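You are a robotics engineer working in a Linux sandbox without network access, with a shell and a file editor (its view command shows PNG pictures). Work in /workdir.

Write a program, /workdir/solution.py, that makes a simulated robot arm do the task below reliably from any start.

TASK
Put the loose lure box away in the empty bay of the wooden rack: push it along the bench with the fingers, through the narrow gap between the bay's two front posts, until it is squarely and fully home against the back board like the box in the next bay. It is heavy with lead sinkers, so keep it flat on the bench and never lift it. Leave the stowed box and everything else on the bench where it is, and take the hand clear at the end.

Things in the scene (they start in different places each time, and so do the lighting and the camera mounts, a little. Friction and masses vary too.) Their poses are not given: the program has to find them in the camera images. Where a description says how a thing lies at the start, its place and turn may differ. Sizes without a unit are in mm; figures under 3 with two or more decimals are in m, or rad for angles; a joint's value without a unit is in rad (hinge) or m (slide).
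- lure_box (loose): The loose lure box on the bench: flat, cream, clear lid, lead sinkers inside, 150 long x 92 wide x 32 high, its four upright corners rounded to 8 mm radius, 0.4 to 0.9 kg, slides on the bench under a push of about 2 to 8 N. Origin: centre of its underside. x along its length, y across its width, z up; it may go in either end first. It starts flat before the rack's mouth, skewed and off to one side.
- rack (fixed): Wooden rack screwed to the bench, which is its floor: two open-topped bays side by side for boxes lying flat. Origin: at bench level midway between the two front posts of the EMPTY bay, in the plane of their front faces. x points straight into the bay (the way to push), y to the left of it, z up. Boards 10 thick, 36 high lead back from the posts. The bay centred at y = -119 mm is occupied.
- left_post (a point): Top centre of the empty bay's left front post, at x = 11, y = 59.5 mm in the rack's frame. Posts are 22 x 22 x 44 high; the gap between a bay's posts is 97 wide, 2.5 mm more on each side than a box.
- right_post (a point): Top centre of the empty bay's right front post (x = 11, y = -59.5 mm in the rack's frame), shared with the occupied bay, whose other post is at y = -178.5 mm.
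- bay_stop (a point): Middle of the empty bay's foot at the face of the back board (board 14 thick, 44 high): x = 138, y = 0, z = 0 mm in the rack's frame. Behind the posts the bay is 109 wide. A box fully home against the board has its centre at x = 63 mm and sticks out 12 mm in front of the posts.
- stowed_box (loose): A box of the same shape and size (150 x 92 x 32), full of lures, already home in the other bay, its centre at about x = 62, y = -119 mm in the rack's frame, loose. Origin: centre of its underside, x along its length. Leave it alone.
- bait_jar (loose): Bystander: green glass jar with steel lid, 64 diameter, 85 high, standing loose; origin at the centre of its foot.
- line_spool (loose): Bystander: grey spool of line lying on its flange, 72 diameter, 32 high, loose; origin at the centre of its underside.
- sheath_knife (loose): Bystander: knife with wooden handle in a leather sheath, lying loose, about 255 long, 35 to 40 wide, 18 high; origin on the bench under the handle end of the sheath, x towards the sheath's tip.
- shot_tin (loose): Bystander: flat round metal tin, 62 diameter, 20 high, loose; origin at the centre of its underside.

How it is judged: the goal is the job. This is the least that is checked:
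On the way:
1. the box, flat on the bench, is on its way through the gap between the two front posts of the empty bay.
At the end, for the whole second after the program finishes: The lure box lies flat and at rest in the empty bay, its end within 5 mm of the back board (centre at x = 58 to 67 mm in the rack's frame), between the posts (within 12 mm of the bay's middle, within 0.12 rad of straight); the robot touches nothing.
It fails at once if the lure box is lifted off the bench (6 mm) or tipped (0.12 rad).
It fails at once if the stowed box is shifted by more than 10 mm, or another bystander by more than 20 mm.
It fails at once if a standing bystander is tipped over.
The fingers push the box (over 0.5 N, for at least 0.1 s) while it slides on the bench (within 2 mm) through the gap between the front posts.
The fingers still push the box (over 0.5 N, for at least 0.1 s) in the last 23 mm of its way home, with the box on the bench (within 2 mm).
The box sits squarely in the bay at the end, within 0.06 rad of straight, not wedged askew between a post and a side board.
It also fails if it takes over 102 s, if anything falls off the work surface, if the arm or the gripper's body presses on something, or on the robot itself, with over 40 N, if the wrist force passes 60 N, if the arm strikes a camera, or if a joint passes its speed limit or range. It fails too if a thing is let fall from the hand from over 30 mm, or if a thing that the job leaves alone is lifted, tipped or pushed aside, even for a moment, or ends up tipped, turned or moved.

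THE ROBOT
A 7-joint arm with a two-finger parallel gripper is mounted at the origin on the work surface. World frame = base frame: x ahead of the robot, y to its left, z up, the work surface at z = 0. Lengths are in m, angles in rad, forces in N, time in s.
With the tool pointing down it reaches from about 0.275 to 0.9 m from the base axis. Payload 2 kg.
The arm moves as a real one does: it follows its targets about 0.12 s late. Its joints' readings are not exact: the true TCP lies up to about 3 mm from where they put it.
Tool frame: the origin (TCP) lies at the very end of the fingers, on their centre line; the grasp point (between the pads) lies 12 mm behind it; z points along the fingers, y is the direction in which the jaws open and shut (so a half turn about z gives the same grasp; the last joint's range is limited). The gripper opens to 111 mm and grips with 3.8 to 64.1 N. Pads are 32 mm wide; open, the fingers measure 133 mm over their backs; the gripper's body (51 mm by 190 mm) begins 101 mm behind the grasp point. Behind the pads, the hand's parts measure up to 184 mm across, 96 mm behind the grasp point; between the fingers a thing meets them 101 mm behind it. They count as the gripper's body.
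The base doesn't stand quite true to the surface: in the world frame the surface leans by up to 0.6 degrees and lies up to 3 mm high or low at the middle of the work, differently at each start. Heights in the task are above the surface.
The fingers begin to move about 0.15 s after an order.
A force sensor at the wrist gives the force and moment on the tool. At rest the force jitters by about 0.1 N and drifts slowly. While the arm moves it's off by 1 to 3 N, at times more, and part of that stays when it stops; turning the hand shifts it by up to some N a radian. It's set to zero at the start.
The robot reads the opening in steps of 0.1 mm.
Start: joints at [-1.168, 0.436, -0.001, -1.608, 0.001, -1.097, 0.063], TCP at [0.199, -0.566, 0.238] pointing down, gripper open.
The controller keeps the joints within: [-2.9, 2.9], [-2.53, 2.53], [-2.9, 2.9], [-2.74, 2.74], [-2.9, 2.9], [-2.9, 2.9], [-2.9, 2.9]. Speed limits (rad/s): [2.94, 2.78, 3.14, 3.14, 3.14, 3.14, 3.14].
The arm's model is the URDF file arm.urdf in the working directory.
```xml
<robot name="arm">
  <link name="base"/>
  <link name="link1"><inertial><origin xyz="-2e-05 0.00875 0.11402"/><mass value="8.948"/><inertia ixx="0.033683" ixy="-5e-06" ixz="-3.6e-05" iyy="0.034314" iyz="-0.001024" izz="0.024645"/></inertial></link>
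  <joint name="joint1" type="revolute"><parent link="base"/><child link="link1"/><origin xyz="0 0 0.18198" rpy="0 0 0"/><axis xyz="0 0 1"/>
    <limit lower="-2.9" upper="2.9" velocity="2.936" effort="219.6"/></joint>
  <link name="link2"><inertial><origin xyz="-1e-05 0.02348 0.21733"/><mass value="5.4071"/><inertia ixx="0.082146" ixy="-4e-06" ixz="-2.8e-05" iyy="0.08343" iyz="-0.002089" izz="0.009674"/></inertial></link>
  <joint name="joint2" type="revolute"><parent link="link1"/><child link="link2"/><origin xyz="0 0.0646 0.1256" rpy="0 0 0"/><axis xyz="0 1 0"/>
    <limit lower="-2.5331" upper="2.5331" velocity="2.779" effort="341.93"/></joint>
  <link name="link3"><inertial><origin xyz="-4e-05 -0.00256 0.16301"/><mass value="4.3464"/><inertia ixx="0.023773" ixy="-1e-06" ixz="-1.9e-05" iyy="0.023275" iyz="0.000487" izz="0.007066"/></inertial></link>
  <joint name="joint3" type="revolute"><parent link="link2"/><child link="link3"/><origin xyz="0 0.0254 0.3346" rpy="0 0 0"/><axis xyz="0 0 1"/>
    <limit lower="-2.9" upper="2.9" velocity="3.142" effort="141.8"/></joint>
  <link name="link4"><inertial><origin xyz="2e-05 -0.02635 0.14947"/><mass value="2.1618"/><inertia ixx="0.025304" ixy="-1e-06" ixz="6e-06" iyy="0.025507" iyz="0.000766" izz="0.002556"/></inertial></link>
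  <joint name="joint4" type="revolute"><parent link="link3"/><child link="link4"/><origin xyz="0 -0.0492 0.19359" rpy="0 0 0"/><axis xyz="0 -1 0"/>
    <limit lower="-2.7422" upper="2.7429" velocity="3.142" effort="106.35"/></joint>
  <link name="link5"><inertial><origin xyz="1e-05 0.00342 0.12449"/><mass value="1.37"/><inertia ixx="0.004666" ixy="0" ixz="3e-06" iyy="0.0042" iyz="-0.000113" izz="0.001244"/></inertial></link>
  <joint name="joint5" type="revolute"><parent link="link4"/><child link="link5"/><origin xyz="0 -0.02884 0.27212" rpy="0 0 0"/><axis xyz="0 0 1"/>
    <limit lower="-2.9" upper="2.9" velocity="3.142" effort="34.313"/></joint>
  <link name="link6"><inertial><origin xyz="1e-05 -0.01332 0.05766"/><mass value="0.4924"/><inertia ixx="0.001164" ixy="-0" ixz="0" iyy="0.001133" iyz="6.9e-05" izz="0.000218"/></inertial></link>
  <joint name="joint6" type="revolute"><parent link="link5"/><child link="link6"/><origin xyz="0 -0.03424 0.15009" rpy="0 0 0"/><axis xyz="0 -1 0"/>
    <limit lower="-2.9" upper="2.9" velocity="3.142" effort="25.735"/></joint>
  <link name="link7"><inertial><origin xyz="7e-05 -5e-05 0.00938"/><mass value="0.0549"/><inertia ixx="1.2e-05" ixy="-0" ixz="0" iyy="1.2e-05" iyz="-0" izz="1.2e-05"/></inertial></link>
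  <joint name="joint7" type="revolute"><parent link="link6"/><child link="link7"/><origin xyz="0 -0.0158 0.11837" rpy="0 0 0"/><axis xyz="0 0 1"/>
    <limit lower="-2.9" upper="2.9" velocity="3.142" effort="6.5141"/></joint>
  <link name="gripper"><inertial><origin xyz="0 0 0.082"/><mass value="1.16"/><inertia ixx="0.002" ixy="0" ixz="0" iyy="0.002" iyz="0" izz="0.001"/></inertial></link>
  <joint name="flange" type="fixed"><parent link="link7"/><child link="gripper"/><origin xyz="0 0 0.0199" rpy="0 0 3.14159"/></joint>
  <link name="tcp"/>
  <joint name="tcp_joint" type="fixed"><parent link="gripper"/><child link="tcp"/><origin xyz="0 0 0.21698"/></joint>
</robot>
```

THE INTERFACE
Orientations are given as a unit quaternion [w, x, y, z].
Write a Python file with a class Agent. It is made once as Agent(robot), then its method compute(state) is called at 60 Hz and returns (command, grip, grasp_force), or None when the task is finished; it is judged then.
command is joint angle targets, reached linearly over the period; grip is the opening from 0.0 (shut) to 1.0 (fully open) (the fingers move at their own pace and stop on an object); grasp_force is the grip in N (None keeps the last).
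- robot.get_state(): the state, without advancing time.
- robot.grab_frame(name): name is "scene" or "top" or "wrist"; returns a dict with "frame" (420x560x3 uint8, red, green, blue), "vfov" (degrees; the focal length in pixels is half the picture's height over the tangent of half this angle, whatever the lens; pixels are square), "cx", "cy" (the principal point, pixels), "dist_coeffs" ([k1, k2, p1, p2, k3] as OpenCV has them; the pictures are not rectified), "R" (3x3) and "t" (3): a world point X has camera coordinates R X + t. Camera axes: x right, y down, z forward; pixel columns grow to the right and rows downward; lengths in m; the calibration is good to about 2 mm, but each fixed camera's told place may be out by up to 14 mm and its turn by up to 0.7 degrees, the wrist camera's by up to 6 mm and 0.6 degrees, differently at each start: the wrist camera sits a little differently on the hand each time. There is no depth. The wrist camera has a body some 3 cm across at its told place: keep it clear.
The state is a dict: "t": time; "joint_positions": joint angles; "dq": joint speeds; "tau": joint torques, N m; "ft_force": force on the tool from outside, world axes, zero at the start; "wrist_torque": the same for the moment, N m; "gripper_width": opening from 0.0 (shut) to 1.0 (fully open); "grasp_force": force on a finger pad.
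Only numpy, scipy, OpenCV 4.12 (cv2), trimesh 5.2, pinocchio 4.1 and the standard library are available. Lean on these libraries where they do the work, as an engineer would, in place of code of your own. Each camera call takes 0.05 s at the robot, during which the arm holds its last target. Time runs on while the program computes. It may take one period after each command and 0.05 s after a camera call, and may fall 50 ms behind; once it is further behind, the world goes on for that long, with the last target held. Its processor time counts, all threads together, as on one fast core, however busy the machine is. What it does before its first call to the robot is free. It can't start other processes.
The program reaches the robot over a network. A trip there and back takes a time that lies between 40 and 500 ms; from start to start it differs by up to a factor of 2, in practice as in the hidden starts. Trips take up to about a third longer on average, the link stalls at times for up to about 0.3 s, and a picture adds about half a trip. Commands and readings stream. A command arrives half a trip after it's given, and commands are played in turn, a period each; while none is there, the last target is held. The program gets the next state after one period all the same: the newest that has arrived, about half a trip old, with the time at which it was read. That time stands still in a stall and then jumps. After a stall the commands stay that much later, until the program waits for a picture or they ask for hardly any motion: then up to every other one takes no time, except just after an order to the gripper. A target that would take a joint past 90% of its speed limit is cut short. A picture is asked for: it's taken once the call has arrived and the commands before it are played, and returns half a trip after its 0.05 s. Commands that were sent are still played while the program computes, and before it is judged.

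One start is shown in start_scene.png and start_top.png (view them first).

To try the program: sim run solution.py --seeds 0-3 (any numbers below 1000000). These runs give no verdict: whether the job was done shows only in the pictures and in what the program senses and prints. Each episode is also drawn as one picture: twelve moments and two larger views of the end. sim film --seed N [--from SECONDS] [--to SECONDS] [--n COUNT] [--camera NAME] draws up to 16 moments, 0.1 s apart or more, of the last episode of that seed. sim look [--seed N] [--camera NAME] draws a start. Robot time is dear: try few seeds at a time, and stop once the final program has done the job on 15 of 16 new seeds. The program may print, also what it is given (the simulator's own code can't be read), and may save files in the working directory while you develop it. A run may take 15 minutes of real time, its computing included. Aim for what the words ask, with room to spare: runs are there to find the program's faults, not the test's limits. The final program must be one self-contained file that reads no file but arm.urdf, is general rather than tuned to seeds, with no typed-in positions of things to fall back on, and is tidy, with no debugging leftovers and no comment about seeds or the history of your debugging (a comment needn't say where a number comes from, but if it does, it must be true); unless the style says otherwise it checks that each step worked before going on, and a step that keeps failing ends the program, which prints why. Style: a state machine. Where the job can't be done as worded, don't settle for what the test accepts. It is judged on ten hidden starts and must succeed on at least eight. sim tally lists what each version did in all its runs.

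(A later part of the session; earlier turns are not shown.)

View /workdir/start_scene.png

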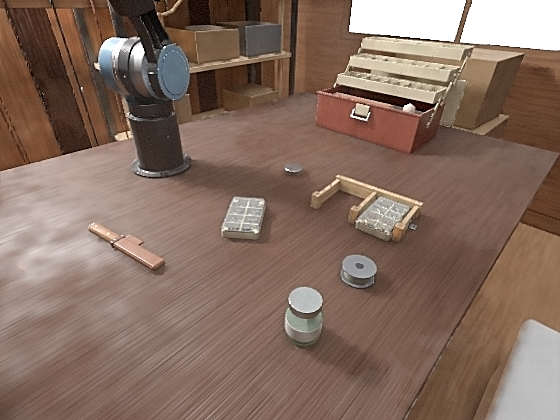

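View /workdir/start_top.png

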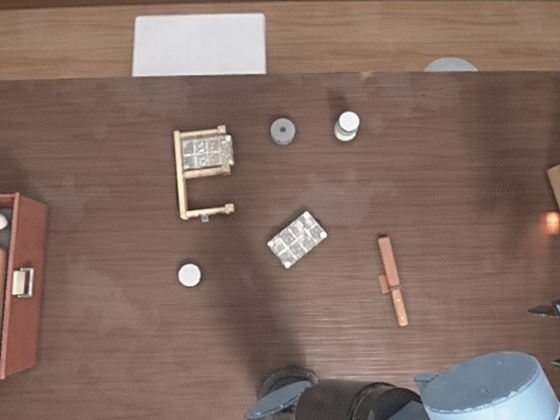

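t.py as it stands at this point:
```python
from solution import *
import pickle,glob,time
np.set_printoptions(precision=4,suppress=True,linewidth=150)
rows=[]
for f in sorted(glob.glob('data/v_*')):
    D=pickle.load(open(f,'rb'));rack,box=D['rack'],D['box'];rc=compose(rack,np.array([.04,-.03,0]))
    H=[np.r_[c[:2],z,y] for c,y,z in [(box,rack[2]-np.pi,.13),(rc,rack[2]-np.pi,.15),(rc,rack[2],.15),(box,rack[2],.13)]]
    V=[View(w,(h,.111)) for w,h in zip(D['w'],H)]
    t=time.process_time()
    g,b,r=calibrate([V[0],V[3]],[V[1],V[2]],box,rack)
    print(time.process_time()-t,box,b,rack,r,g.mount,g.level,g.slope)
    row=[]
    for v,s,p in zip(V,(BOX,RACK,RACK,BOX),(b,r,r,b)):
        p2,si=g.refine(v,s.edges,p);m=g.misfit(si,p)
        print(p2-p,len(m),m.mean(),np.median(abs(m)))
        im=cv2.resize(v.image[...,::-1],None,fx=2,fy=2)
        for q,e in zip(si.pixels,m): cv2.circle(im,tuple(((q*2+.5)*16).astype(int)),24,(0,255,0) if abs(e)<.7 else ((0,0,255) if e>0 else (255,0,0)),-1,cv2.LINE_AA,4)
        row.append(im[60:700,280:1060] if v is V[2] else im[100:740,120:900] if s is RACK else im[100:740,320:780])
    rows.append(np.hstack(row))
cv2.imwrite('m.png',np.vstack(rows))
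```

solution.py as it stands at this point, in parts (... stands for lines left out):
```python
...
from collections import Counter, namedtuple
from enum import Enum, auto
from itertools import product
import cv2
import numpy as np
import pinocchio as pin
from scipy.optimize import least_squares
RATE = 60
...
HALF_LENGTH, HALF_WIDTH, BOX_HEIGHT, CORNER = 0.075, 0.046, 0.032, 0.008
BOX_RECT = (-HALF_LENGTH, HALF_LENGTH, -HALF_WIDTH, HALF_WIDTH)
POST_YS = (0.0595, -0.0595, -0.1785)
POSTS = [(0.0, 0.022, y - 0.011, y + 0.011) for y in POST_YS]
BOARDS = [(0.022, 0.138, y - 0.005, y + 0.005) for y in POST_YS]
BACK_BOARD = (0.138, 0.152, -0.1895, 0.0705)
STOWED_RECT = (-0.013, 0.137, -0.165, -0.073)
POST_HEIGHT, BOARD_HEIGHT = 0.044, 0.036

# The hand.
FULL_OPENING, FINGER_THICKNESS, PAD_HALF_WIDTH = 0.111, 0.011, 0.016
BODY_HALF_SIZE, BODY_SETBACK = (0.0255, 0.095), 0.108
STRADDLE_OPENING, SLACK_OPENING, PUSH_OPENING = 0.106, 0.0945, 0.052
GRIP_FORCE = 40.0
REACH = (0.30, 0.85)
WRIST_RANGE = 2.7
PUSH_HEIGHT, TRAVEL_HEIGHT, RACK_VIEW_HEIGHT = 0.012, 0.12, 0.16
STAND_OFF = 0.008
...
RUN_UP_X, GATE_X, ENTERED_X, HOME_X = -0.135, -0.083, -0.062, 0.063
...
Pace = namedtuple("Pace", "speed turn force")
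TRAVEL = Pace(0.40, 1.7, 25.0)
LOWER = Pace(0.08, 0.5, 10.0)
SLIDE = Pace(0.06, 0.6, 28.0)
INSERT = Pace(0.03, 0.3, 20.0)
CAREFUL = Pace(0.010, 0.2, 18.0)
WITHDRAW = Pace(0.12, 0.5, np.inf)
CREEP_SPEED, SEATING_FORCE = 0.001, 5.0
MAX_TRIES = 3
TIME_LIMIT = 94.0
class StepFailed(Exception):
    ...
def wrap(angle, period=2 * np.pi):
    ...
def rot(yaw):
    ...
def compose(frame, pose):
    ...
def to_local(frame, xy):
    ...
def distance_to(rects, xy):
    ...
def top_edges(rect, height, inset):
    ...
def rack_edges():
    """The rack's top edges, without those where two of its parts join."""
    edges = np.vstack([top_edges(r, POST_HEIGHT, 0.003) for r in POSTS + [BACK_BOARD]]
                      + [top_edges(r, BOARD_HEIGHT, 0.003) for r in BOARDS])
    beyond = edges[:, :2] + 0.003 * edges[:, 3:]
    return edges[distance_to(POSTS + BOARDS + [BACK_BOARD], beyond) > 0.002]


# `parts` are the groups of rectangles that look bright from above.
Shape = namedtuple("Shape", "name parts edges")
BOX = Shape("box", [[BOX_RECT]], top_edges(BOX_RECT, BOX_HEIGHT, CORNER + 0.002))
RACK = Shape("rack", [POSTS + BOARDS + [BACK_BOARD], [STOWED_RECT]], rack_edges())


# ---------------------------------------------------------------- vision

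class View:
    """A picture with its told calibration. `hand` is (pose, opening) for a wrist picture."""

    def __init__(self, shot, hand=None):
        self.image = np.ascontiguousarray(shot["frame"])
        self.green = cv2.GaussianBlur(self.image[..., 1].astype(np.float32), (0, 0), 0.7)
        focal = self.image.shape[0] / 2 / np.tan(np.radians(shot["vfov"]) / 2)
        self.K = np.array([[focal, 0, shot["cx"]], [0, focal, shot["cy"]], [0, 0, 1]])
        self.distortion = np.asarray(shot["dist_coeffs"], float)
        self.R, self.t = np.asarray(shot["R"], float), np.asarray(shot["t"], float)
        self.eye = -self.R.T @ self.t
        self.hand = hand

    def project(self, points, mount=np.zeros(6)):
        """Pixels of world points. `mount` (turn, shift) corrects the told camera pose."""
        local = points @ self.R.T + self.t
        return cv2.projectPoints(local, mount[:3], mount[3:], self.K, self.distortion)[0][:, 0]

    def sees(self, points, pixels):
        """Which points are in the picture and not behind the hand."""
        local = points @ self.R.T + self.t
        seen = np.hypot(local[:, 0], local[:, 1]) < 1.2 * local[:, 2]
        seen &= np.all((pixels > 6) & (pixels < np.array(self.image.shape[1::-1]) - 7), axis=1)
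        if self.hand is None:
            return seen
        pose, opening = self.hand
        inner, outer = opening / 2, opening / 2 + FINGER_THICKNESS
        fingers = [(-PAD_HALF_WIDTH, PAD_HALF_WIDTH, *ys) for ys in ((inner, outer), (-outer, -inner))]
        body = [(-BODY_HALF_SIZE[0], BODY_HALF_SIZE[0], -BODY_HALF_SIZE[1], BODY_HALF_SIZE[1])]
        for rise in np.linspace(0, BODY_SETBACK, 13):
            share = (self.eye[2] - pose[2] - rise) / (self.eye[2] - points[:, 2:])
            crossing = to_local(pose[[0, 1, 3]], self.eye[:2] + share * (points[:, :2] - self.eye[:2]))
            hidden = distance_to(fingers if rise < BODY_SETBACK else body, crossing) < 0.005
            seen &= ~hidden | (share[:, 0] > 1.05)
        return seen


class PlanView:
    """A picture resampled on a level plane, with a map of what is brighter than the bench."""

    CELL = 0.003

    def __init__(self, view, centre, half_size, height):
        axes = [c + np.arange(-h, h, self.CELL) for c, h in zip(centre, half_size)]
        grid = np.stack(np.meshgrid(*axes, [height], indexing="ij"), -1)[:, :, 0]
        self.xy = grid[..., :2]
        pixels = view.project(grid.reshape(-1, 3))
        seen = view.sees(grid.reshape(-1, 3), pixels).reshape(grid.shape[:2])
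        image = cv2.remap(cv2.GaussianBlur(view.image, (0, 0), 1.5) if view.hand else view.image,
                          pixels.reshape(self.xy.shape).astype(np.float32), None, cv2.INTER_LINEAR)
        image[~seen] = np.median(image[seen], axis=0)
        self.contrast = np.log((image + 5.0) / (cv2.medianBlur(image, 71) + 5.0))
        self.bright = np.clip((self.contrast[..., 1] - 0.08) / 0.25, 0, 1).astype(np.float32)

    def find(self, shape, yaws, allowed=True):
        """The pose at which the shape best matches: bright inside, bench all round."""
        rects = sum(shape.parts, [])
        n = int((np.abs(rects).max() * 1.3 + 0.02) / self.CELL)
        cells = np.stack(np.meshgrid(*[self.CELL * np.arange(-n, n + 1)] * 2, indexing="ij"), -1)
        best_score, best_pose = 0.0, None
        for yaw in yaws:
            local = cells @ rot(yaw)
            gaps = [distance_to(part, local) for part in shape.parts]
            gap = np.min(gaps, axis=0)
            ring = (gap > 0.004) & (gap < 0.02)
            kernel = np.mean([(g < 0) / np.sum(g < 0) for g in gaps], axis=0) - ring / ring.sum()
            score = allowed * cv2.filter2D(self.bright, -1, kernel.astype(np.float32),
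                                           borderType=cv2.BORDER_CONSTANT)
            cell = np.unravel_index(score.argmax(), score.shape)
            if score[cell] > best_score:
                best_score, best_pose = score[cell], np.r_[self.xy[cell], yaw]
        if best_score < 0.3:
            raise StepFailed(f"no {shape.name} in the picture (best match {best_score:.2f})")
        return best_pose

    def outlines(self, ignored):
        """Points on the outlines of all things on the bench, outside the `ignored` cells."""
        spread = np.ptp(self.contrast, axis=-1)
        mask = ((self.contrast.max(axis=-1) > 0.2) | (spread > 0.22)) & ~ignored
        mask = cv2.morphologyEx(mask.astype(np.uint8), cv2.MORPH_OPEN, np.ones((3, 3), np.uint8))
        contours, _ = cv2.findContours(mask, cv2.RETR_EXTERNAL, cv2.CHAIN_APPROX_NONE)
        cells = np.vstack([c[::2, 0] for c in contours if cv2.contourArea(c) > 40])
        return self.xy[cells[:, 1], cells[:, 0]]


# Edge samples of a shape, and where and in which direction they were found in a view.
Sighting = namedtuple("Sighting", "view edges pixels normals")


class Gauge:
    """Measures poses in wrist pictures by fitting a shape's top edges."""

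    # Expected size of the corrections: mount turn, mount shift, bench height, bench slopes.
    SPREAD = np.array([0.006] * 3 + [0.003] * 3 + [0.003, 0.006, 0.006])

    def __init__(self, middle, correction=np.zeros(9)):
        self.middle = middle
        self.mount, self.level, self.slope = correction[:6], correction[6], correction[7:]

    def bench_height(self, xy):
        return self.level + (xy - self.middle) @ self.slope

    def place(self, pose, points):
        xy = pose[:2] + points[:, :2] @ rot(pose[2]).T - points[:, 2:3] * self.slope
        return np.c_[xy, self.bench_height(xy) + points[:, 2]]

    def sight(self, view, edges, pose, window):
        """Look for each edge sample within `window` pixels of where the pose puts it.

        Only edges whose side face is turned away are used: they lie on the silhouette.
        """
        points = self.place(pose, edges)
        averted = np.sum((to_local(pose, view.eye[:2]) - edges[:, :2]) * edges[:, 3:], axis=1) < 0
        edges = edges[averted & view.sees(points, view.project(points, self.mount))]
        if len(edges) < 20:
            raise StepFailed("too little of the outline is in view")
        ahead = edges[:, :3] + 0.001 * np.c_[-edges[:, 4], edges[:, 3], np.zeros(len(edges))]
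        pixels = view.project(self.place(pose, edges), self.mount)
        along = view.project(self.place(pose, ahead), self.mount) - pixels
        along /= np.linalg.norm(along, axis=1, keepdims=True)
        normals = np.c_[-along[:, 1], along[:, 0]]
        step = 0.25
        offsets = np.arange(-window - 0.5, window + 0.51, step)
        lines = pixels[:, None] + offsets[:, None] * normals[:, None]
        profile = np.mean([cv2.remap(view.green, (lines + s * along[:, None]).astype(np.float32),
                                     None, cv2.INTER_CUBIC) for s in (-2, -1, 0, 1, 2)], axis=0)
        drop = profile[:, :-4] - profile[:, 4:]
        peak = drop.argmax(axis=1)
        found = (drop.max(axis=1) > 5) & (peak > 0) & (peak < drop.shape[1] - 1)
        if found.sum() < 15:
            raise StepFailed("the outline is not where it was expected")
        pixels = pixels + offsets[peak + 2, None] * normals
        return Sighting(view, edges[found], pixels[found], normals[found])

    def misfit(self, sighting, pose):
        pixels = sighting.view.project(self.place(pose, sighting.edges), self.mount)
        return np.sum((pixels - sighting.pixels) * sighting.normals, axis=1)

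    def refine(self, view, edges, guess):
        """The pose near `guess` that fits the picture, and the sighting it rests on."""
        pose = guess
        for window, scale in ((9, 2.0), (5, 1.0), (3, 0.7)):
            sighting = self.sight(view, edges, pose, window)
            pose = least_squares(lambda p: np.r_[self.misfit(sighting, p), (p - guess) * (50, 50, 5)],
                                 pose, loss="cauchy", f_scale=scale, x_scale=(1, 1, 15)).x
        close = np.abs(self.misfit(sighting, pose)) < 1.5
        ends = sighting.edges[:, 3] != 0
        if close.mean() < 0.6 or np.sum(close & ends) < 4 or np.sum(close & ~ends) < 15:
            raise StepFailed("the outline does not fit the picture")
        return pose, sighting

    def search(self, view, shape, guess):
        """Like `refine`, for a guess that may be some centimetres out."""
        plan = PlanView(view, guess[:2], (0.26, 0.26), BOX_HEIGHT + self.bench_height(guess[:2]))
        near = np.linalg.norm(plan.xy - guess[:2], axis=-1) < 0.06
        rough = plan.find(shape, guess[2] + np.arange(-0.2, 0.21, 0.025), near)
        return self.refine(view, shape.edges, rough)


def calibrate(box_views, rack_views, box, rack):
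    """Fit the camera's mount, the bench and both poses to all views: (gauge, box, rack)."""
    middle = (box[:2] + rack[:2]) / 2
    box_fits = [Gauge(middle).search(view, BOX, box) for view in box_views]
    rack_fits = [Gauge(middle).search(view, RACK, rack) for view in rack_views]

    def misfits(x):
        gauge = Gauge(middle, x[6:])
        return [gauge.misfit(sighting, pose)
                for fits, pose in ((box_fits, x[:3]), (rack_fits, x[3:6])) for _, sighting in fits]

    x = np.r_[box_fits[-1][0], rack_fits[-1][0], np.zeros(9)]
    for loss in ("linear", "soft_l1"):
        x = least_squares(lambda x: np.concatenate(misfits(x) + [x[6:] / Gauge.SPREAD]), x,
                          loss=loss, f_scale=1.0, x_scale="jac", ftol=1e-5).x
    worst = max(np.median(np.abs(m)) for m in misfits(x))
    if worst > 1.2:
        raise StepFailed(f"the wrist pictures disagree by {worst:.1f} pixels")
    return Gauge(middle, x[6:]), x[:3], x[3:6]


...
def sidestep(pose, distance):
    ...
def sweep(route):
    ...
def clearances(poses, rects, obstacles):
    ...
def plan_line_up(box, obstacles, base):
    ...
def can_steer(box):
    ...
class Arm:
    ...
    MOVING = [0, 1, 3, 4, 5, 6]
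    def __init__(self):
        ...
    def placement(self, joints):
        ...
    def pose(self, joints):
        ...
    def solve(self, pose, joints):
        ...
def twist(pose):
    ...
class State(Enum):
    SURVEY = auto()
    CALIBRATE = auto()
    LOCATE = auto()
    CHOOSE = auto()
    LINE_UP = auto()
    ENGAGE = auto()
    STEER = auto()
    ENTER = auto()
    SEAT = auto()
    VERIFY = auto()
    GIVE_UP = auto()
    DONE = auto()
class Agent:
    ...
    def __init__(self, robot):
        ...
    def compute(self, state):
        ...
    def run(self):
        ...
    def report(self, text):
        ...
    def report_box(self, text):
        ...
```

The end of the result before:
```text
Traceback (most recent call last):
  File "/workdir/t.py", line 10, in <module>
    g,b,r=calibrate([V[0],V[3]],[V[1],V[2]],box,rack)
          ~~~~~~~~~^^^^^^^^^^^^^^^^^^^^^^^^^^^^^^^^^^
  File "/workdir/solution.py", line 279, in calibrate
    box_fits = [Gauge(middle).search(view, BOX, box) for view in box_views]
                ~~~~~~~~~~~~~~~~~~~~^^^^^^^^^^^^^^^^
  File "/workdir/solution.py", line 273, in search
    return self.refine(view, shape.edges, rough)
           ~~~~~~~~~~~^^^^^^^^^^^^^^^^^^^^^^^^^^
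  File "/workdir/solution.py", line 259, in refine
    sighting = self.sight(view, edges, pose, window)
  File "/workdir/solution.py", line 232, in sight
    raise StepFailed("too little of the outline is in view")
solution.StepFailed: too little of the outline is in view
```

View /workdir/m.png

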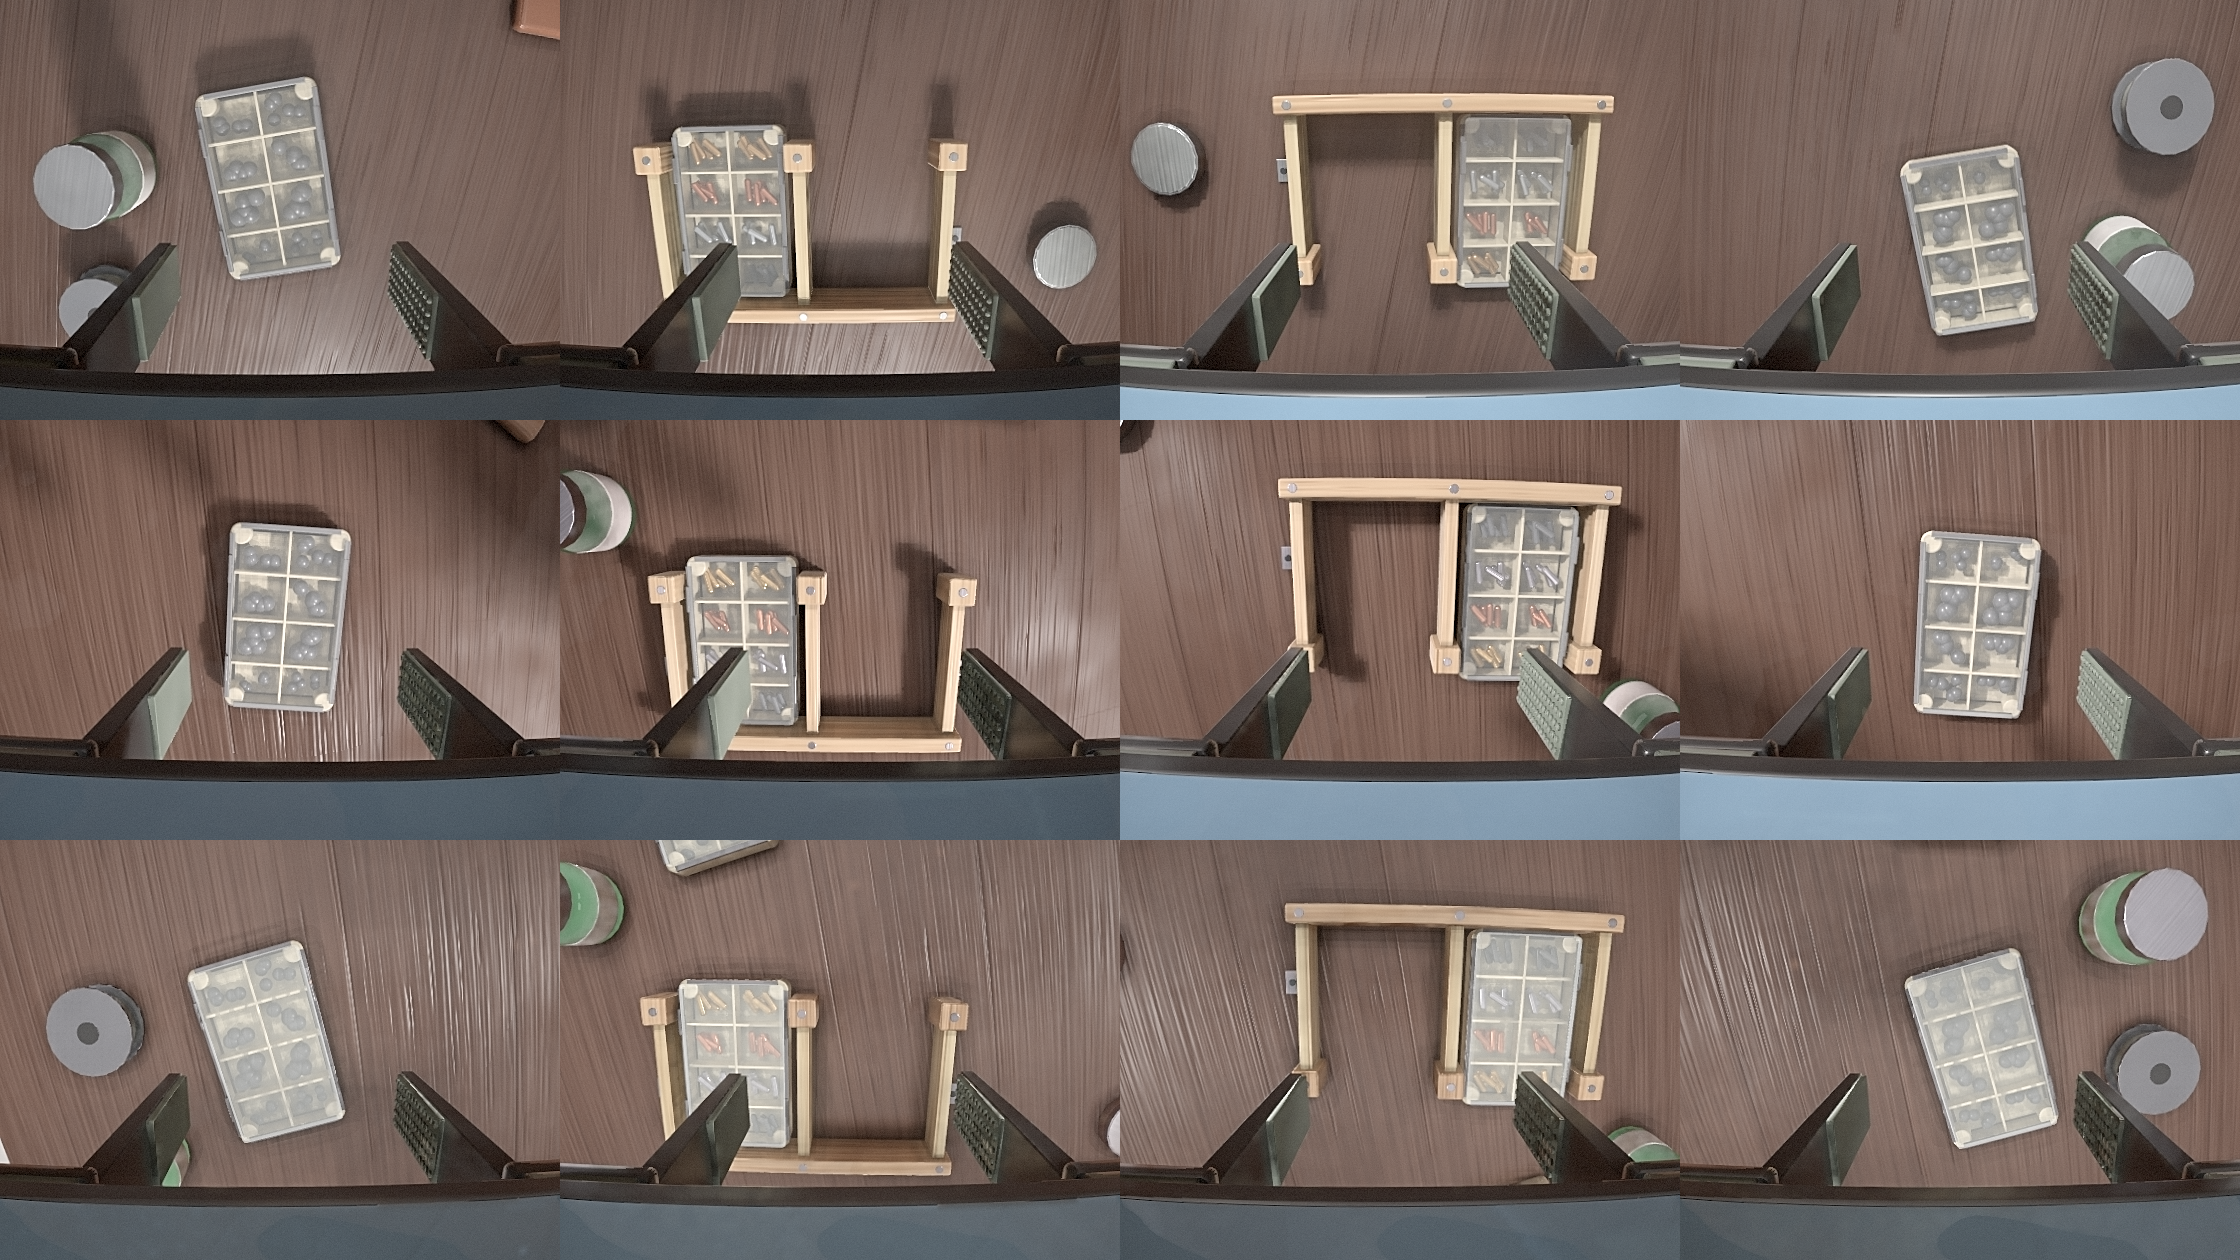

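```bash
cd /workdir; cat > t2.py <<'E'
from solution import *
import pickle,glob,time
np.set_printoptions(precision=4,suppress=True,linewidth=150)
f=sorted(glob.glob('data/v_*'))[0]
D=pickle.load(open(f,'rb'));rack,box=D['rack'],D['box']
v=View(D['w'][0],(np.r_[box[:2],.13,rack[2]-np.pi],.111))
g=Gauge(box[:2]);p=g.place(box,BOX.edges);px=v.project(p)
print(v.eye,box,v.sees(p,px).mean(),px[::10])
plan=PlanView(v,box[:2],(.26,.26),.032)
print(plan.find(BOX,box[2]+np.arange(-.2,.21,.025)))
s=g.sight(v,BOX.edges,box,9);print(len(s.edges),g.misfit(s,box))
E
python3 t2.py
```

```text
[ 0.6316 -0.1953  0.327 ] [ 0.612  -0.117   1.9376] 1.0 [[208.4629 142.2657]
 [218.859  189.6792]
 [228.8797 234.6053]
 [238.4563 276.8684]
 [334.7467 134.2785]
 [341.8155 182.1987]
 [348.3004 227.5257]
 [354.2131 270.0991]
 [245.3014 121.1131]
 [289.8309 112.8471]
 [270.1135 307.9146]
 [309.5493 301.475 ]]
[ 0.631  -0.143   1.9376]
40 [-8.25 -8.25 -8.25  5.25 -7.25 -7.5  -7.5  -7.5  -7.5  -7.75 -7.5  -7.5  -7.75 -7.75 -7.75 -7.75 -8.   -8.   -5.25 -5.   -8.5  -8.25 -8.5  -8.25
 -7.25 -5.   -3.75 -5.25 -6.5  -8.25 -2.25  8.75 -7.   -5.5  -3.5  -1.5   0.5   2.5   3.75 -8.25]
```

```bash
cd /workdir; cat > t2.py <<'E'
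from solution import *
import pickle,glob,time
np.set_printoptions(precision=4,suppress=True,linewidth=150)
f=sorted(glob.glob('data/v_*'))[0]
D=pickle.load(open(f,'rb'));rack,box=D['rack'],D['box']
o=Gauge.sight
def s(self,v,e,p,w):
    print(p,w);r=o(self,v,e,p,w);print(len(r.edges),self.misfit(r,p).round(1));return r
Gauge.sight=s
for i,y in((0,-np.pi),(3,0)):
    v=View(D['w'][i],(np.r_[box[:2],.13,rack[2]+y],.111))
    Gauge(box[:2]).search(v,BOX,box)
E
python3 t2.py
```

```text
[ 0.631  -0.143   1.9376] 9
96 [ 8.3  5.8  4.8  4.7  4.7  7.5  3.5  3.5  3.2  3.3  3.   3.3  3.8  3.8  3.7  3.7  3.5  3.5  3.5  3.5  3.3  3.3  3.3  3.   3.   2.8  5.5  5.5  1.7
  1.5  1.5  1.5  1.2  1.5  2.2  2.3  2.   2.7  0.  -1.  -0.8 -0.8 -0.8 -0.8 -0.5 -0.5 -0.5 -0.2 -0.3 -0.3 -0.3  0.   0.   0.   0.   0.2  0.3  0.2
  0.5  0.5  0.5  0.7  0.5  0.7  0.8  0.8  1.   1.   1.   1.2  1.   1.2  1.2 -1.5 -2.8 -2.7 -2.8 -3.  -3.  -3.2 -3.3 -3.2 -3.5 -3.5 -3.5 -3.7 -3.7
 -3.7 -3.7 -3.8 -4.2 -4.  -4.  -4.2 -4.  -4. ]
[ 0.629  -0.1406  1.9181] 5
94 [ 3.3  2.   2.   2.   1.   1.   0.7  1.   1.   1.8  2.   2.   2.   2.   2.   2.   2.   2.   2.   2.2  2.   2.   2.3  2.2  4.8  1.3  1.3  1.2  1.2
  1.2  2.2  2.3  2.2  2.2  3.   2.   2.   2.   2.   1.7  2.   1.7  2.   2.   1.8  1.7  1.8  1.8  1.5  1.7  1.5  1.5  1.5  1.5  1.5  1.5  1.2  1.5
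  1.5  1.2  1.2  1.3  1.3  1.2  1.2  1.   1.3  1.   1.2  1.   0.7  1.   0.   0.   0.   0.   0.  -0.3  0.   0.  -0.2  0.   0.  -0.2  0.  -0.3  0.
  0.  -0.3  0.   0.   0.   0.   0.2]
[ 0.6298 -0.1402  1.9238] 3
72 [ 2.7  2.8  2.5  2.5  2.5  2.3  2.2  2.2  2.   2.   2.   2.   1.2  0.2  0.3  0.2  0.2  0.3  0.3  0.3  0.3  0.5  0.2  0.2  0.3  0.2  0.3  0.2  0.3
  0.3  0.3  0.2  0.3  0.2  0.2  0.2  0.5  0.3  0.2  0.2  0.3  0.5  0.2  0.3  0.3  0.2  0.2  0.3  0.2  1.5  0.3  0.3  0.3  0.   0.2  0.   0.   0.3
 -0.3  0.   0.  -0.3  0.  -0.3 -0.3 -0.2 -0.3 -0.3  0.  -0.2 -0.2  0. ]
[ 0.622  -0.14    1.9376] 9
71 [3.  2.7 3.  2.7 2.2 2.  2.  2.  1.8 1.7 2.3 2.2 2.  2.  2.  2.  1.7 1.8 1.8 1.5 1.5 1.5 1.5 1.3 1.2 1.  0.5 0.8 0.5 0.5 0.2 0.5 0.8 0.7 0.8 0.5 1.3
 0.5 0.8 0.7 0.8 0.8 1.  1.  1.  1.  1.2 1.2 1.3 1.5 1.5 1.5 1.8 1.8 1.8 1.7 2.  2.  2.3 2.2 2.3 2.3 2.5 2.5 2.5 2.5 2.8 2.8 2.7 2.7 3. ]
[ 0.6866 -0.3077  1.9194] 5
Traceback (most recent call last):
  File "/workdir/t2.py", line 12, in <module>
    Gauge(box[:2]).search(v,BOX,box)
    ~~~~~~~~~~~~~~~~~~~~~^^^^^^^^^^^
  File "/workdir/solution.py", line 273, in search
    return self.refine(view, shape.edges, rough)
           ~~~~~~~~~~~^^^^^^^^^^^^^^^^^^^^^^^^^^
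  File "/workdir/solution.py", line 259, in refine
    sighting = self.sight(view, edges, pose, window)
  File "/workdir/t2.py", line 8, in s
    print(p,w);r=o(self,v,e,p,w);print(len(r.edges),self.misfit(r,p).round(1));return r
                 ~^^^^^^^^^^^^^^
  File "/workdir/solution.py", line 232, in sight
    raise StepFailed("too little of the outline is in view")
solution.StepFailed: too little of the outline is in view
```

```bash
cd /workdir; python3 - <<'E'
s=open('solution.py').read()
old=s[s.index("    def refine("):s.index("        ends = sighting")]
new='''    def refine(self, view, edges, guess):
        """The pose near `guess` that fits the picture, and the sighting it rests on.

        The fit may also raise or lower the shape a little, which changes its size in the picture.
        """
        def varied(step):
            correction = np.r_[self.mount, self.level + 0.001 * step[3], self.slope]
            return Gauge(self.middle, correction), guess + step[:3] * (0.001, 0.001, 0.015)

        def residuals(step):
            gauge, pose = varied(step)
            return np.r_[gauge.misfit(sighting, pose), 0.1 * step]

        step = np.zeros(4)
        gauge, pose = varied(step)
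        for window, loss in ((9, "soft_l1"), (5, "soft_l1"), (3, "cauchy")):
            sighting = gauge.sight(view, edges, pose, window)
            step = least_squares(residuals, step, loss=loss, f_scale=0.7, ftol=1e-5).x
            gauge, pose = varied(step)
        close = np.abs(gauge.misfit(sighting, pose)) < 1.5
'''
s=s.replace(old,new).replace("(0.0255, 0.095), 0.108","(0.0255, 0.095), 0.113")
s=s.replace('''            hidden = distance_to(fingers if rise < BODY_SETBACK else body, crossing) < 0.005
''','''            parts, margin = (fingers, 0.004) if rise < BODY_SETBACK else (body, 0.0)
            hidden = distance_to(parts, crossing) < margin
''')
open('solution.py','w').write(s)
E
python3 t.py
```

View /workdir/m.png

```text
0.7451479570000001 [ 0.612  -0.117   1.9376] [ 0.6254 -0.1401  1.9233] [0.432  0.219  1.7584] [0.44   0.2022 1.7685] [-0.0018 -0.0032 -0.0006 -0.002   0.0013  0.0028] -0.002042620593947529 [-0.0107  0.0125]
[-0.0001  0.0002 -0.0004] 118 0.2698899222475635 0.32299385112734563
[-0.0001 -0.0004 -0.0021] 135 -0.0773407641059771 0.274574704038091
[-0.0001 -0.0002 -0.0005] 223 0.311334459236475 0.46099820148247317
[ 0.0002 -0.0005 -0.0009] 96 0.027300720036534235 0.1843988716120016
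0.7612721050000002 [ 0.429  -0.099   1.4076] [ 0.4327 -0.1022  1.4099] [0.534  0.099  1.4784] [0.5351 0.1003 1.4666] [ 0.0071 -0.0005 -0.0015  0.0031 -0.0029  0.003 ] -0.005152422350496285 [0.0042 0.0273]
[-0.0001 -0.0002 -0.0005] 97 0.19037278383764933 0.1774459768192042
[-0.0001 -0.0003 -0.0018] 134 -0.1285745003156433 0.31156457284951034
[ 0.     -0.0001  0.0006] 178 -0.051693441979016874 0.22621256249956556
[-0.     -0.0001 -0.0001] 97 -0.0020446992258865916 0.20937027341815384
0.7516824049999999 [ 0.684  -0.108   1.6876] [ 0.6973 -0.1128  1.6901] [0.582  0.093  1.4084] [0.5878 0.0925 1.3888] [ 0.0067 -0.0034 -0.0013  0.0023  0.0003  0.0049] -0.004007582514556871 [-0.0025  0.0256]
[-0.0001  0.0007 -0.0042] 120 0.6025574125892879 0.6628388111311526
[-0.0004 -0.001  -0.0016] 138 -0.15437710303120733 0.3583008592692657
[-0.0001  0.0001 -0.0002] 176 -0.1752110231868998 0.25995816121213045
[-0.0002 -0.0047 -0.0042] 95 1.107388678582993 0.9071384781131755
```

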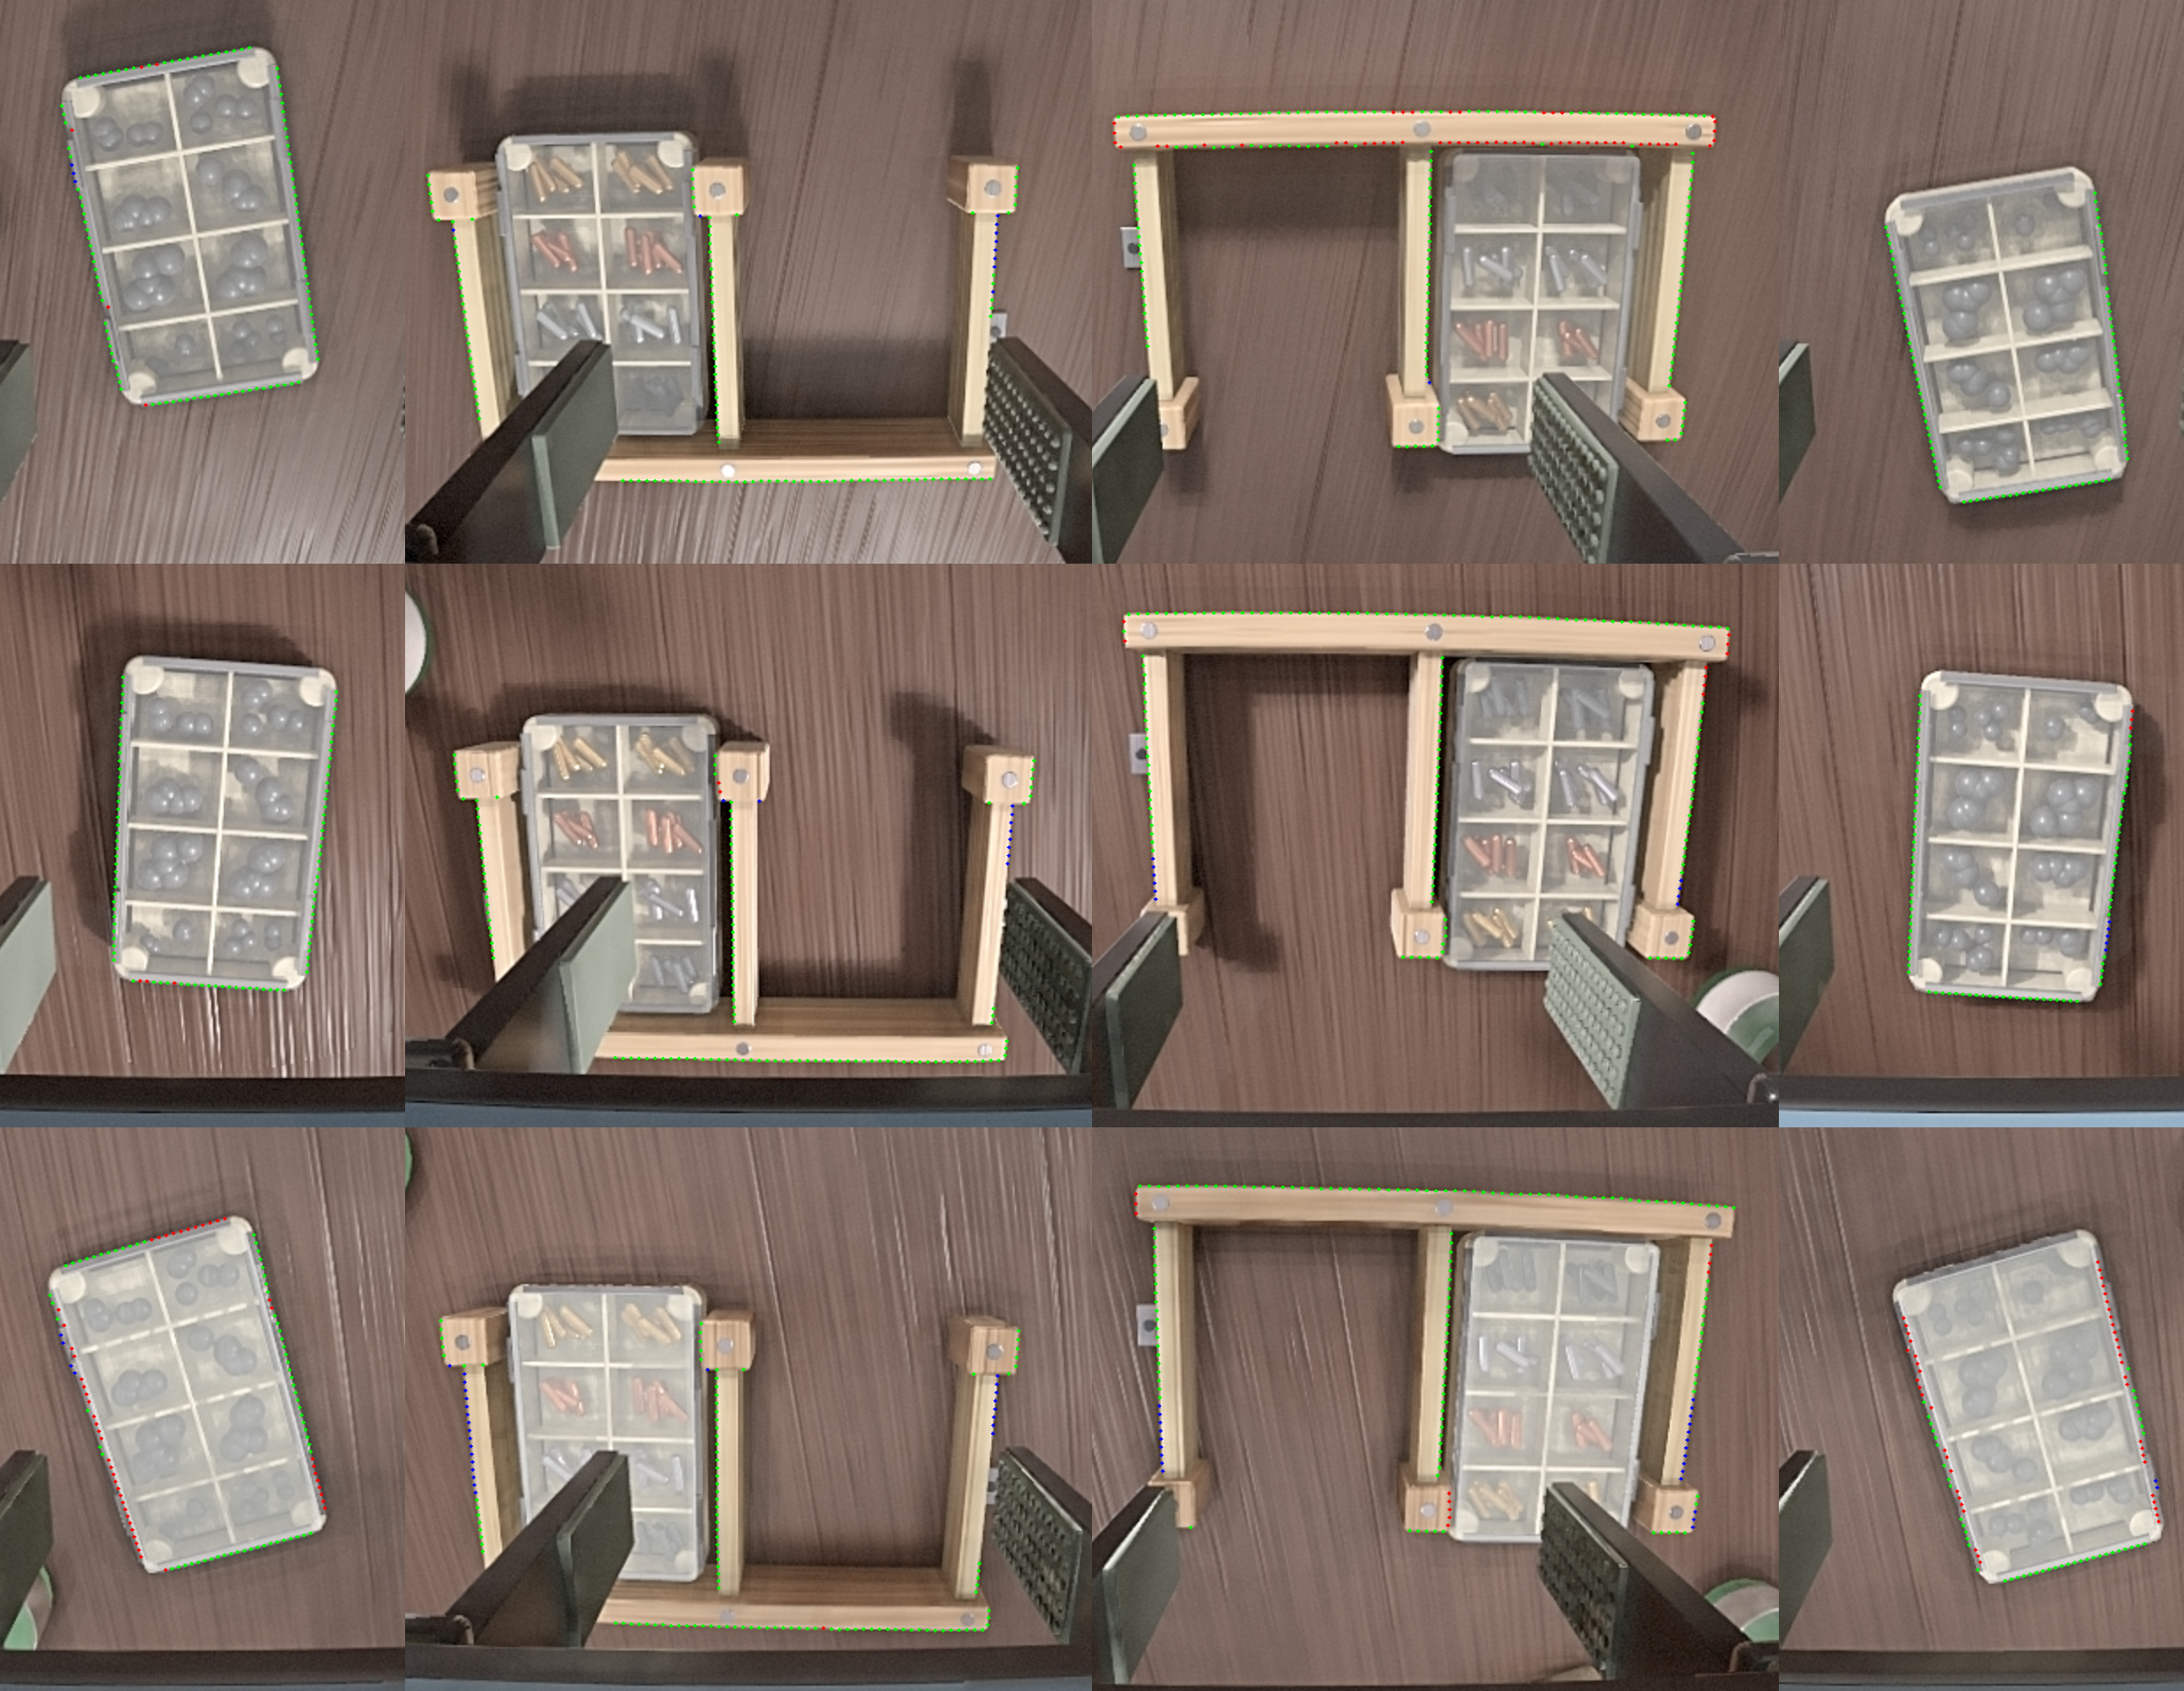

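```bash
cd /workdir; python3 - <<'E'
s=open('solution.py').read()
s=s.replace('''    # Expected size of the corrections: mount turn, mount shift, bench height, bench slopes.
    SPREAD = np.array([0.006] * 3 + [0.003] * 3 + [0.003, 0.006, 0.006])

    def __init__(self, middle, correction=np.zeros(9)):
        self.middle = middle
        self.mount, self.level, self.slope = correction[:6], correction[6], correction[7:]
''','''    # Expected size of the corrections: mount turn, mount shift, bench height, bench slopes, and
    # how far the edge seen on the box's lid and on the rack lies inside the nominal outline.
    SPREAD = np.array([0.005] * 3 + [0.003] * 3 + [0.002, 0.004, 0.004, 0.001, 0.0003])

    def __init__(self, middle, correction=None):
        self.middle = middle
        self.calibrated = correction is not None
        self.correction = correction if self.calibrated else np.zeros(len(self.SPREAD))
        self.mount, self.level, self.slope, insets = np.split(self.correction, [6, 7, 9])
        self.insets = {BOX.name: insets[0], RACK.name: insets[1]}
''')
s=s.replace("return self.level + (xy","return self.level[0] + (xy")
s=s.replace('''    def place(self, pose, points):
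        xy = pose[:2] + points[:, :2] @ rot(pose[2]).T - points[:, 2:3] * self.slope
        return np.c_[xy, self.bench_height(xy) + points[:, 2]]

    def sight(self, view, edges, pose, window):''','''    def place(self, shape, edges, pose):
        """World points of a shape's edge samples."""
        local = edges[:, :2] - self.insets[shape.name] * edges[:, 3:]
        xy = pose[:2] + local @ rot(pose[2]).T - edges[:, 2:3] * self.slope
        return np.c_[xy, self.bench_height(xy) + edges[:, 2]]

    def sight(self, view, shape, pose, window):''')
s=s.replace("        points = self.place(pose, edges)\n","        edges = shape.edges\n        points = self.place(shape, edges, pose)\n")
s=s.replace("ahead = edges[:, :3] + 0.001 * np.c_[-edges[:, 4], edges[:, 3], np.zeros(len(edges))]","ahead = edges + 0.001 * np.c_[-edges[:, 4], edges[:, 3], np.zeros((len(edges), 3))]")
s=s.replace("self.place(pose, edges)","self.place(shape, edges, pose)").replace("self.place(pose, ahead)","self.place(shape, ahead, pose)")
s=s.replace("self.place(pose, sighting.edges)","self.place(sighting.shape, sighting.edges, pose)")
s=s.replace('"view edges pixels normals"','"view shape edges pixels normals"').replace("Sighting(view, edges[found]","Sighting(view, shape, edges[found]")
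s=s.replace("def refine(self, view, edges, guess)","def refine(self, view, shape, guess)").replace("gauge.sight(view, edges,","gauge.sight(view, shape,").replace("self.refine(view, shape.edges, rough)","self.refine(view, shape, rough)")
s=s.replace('''        The fit may also raise or lower the shape a little, which changes its size in the picture.''','''        Before calibration the fit may also raise or lower the shape, to match its size.''')
s=s.replace('''            correction = np.r_[self.mount, self.level + 0.001 * step[3], self.slope]
''','''            correction = self.correction.copy()
            correction[6] += 0 if self.calibrated else 0.001 * step[3]
''')
s=s.replace("rack_fits[-1][0], np.zeros(9)]","rack_fits[-1][0], np.zeros(len(Gauge.SPREAD))]")
old=s[s.index("    for loss in (\"linear\""):s.index("    worst =")]
s=s.replace(old,'''    def residuals(x):
        return np.concatenate([w * m for w, m in zip(weights, misfits(x))] + [x[6:] / Gauge.SPREAD])

    weights = [1.0] * len(box_fits + rack_fits)
    for _ in range(3):
        x = least_squares(residuals, x, method="lm", x_scale="jac", ftol=1e-4).x
        weights = [1 / np.hypot(1, m / 0.7) for m in misfits(x)]
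''')
open('solution.py','w').write(s)
E
sed -i 's/g.refine(v,s.edges,p)/g.refine(v,s,p)/; s/g.slope)/g.slope,g.insets)/' t.py; python3 t.py
```

```text
0.8699015539999999 [ 0.612  -0.117   1.9376] [ 0.6252 -0.1401  1.9232] [0.432  0.219  1.7584] [0.44   0.202  1.7684] [ 0.0009 -0.0042 -0.0009 -0.0017  0.0021  0.0022] [-0.0007] [-0.0133  0.0098] {'box': np.float64(0.0005101583995622118), 'rack': np.float64(0.00037323507940991064)}
[ 0.     -0.      0.0002] 118 0.11360665076076928 0.2233240576665082
[-0.0001  0.     -0.0021] 134 -0.13924903996278326 0.21679510882298
[ 0.     -0.0001  0.0004] 223 0.11599452136390152 0.35585142230449207
[-0.      0.0001 -0.001 ] 96 -0.09136639866015327 0.06308026759325797
0.9106331249999999 [ 0.429  -0.099   1.4076] [ 0.4327 -0.1023  1.4103] [0.534  0.099  1.4784] [0.535  0.0999 1.4665] [ 0.0027  0.0004 -0.0007  0.0028 -0.0049  0.0052] [-0.0028] [0.0062 0.0208] {'box': np.float64(0.0002390223531791079), 'rack': np.float64(-0.00037338160182405386)}
[-0.0001 -0.0005 -0.0004] 97 0.0463246173572906 0.2501820924249792
[-0.      0.0002 -0.0013] 134 -0.1166756275406223 0.22017858618999103
[ 0.     -0.0001  0.0007] 177 0.07114110115911876 0.22807261859929723
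[0.0001 0.0004 0.0006] 97 -0.017682710153576888 0.2449187972426335
0.8993113349999997 [ 0.684  -0.108   1.6876] [ 0.6967 -0.1132  1.6857] [0.582  0.093  1.4084] [0.5875 0.0917 1.3878] [-0.0025 -0.0034 -0.0014  0.0022 -0.003   0.0041] [-0.0021] [-0.0047  0.0142] {'box': np.float64(0.0013865453626812725), 'rack': np.float64(-4.127218086461685e-05)}
[-0.     -0.0001 -0.0011] 109 -0.2355927018771073 0.17381197823961464
[-0.      0.0001 -0.0007] 138 -0.09744963498847847 0.1808848998311482
[ 0.     -0.0001  0.0006] 179 0.10995659229236258 0.2642265660110033
[-0.0001  0.0002  0.0018] 89 0.15608863994719702 0.3603532522446572
```

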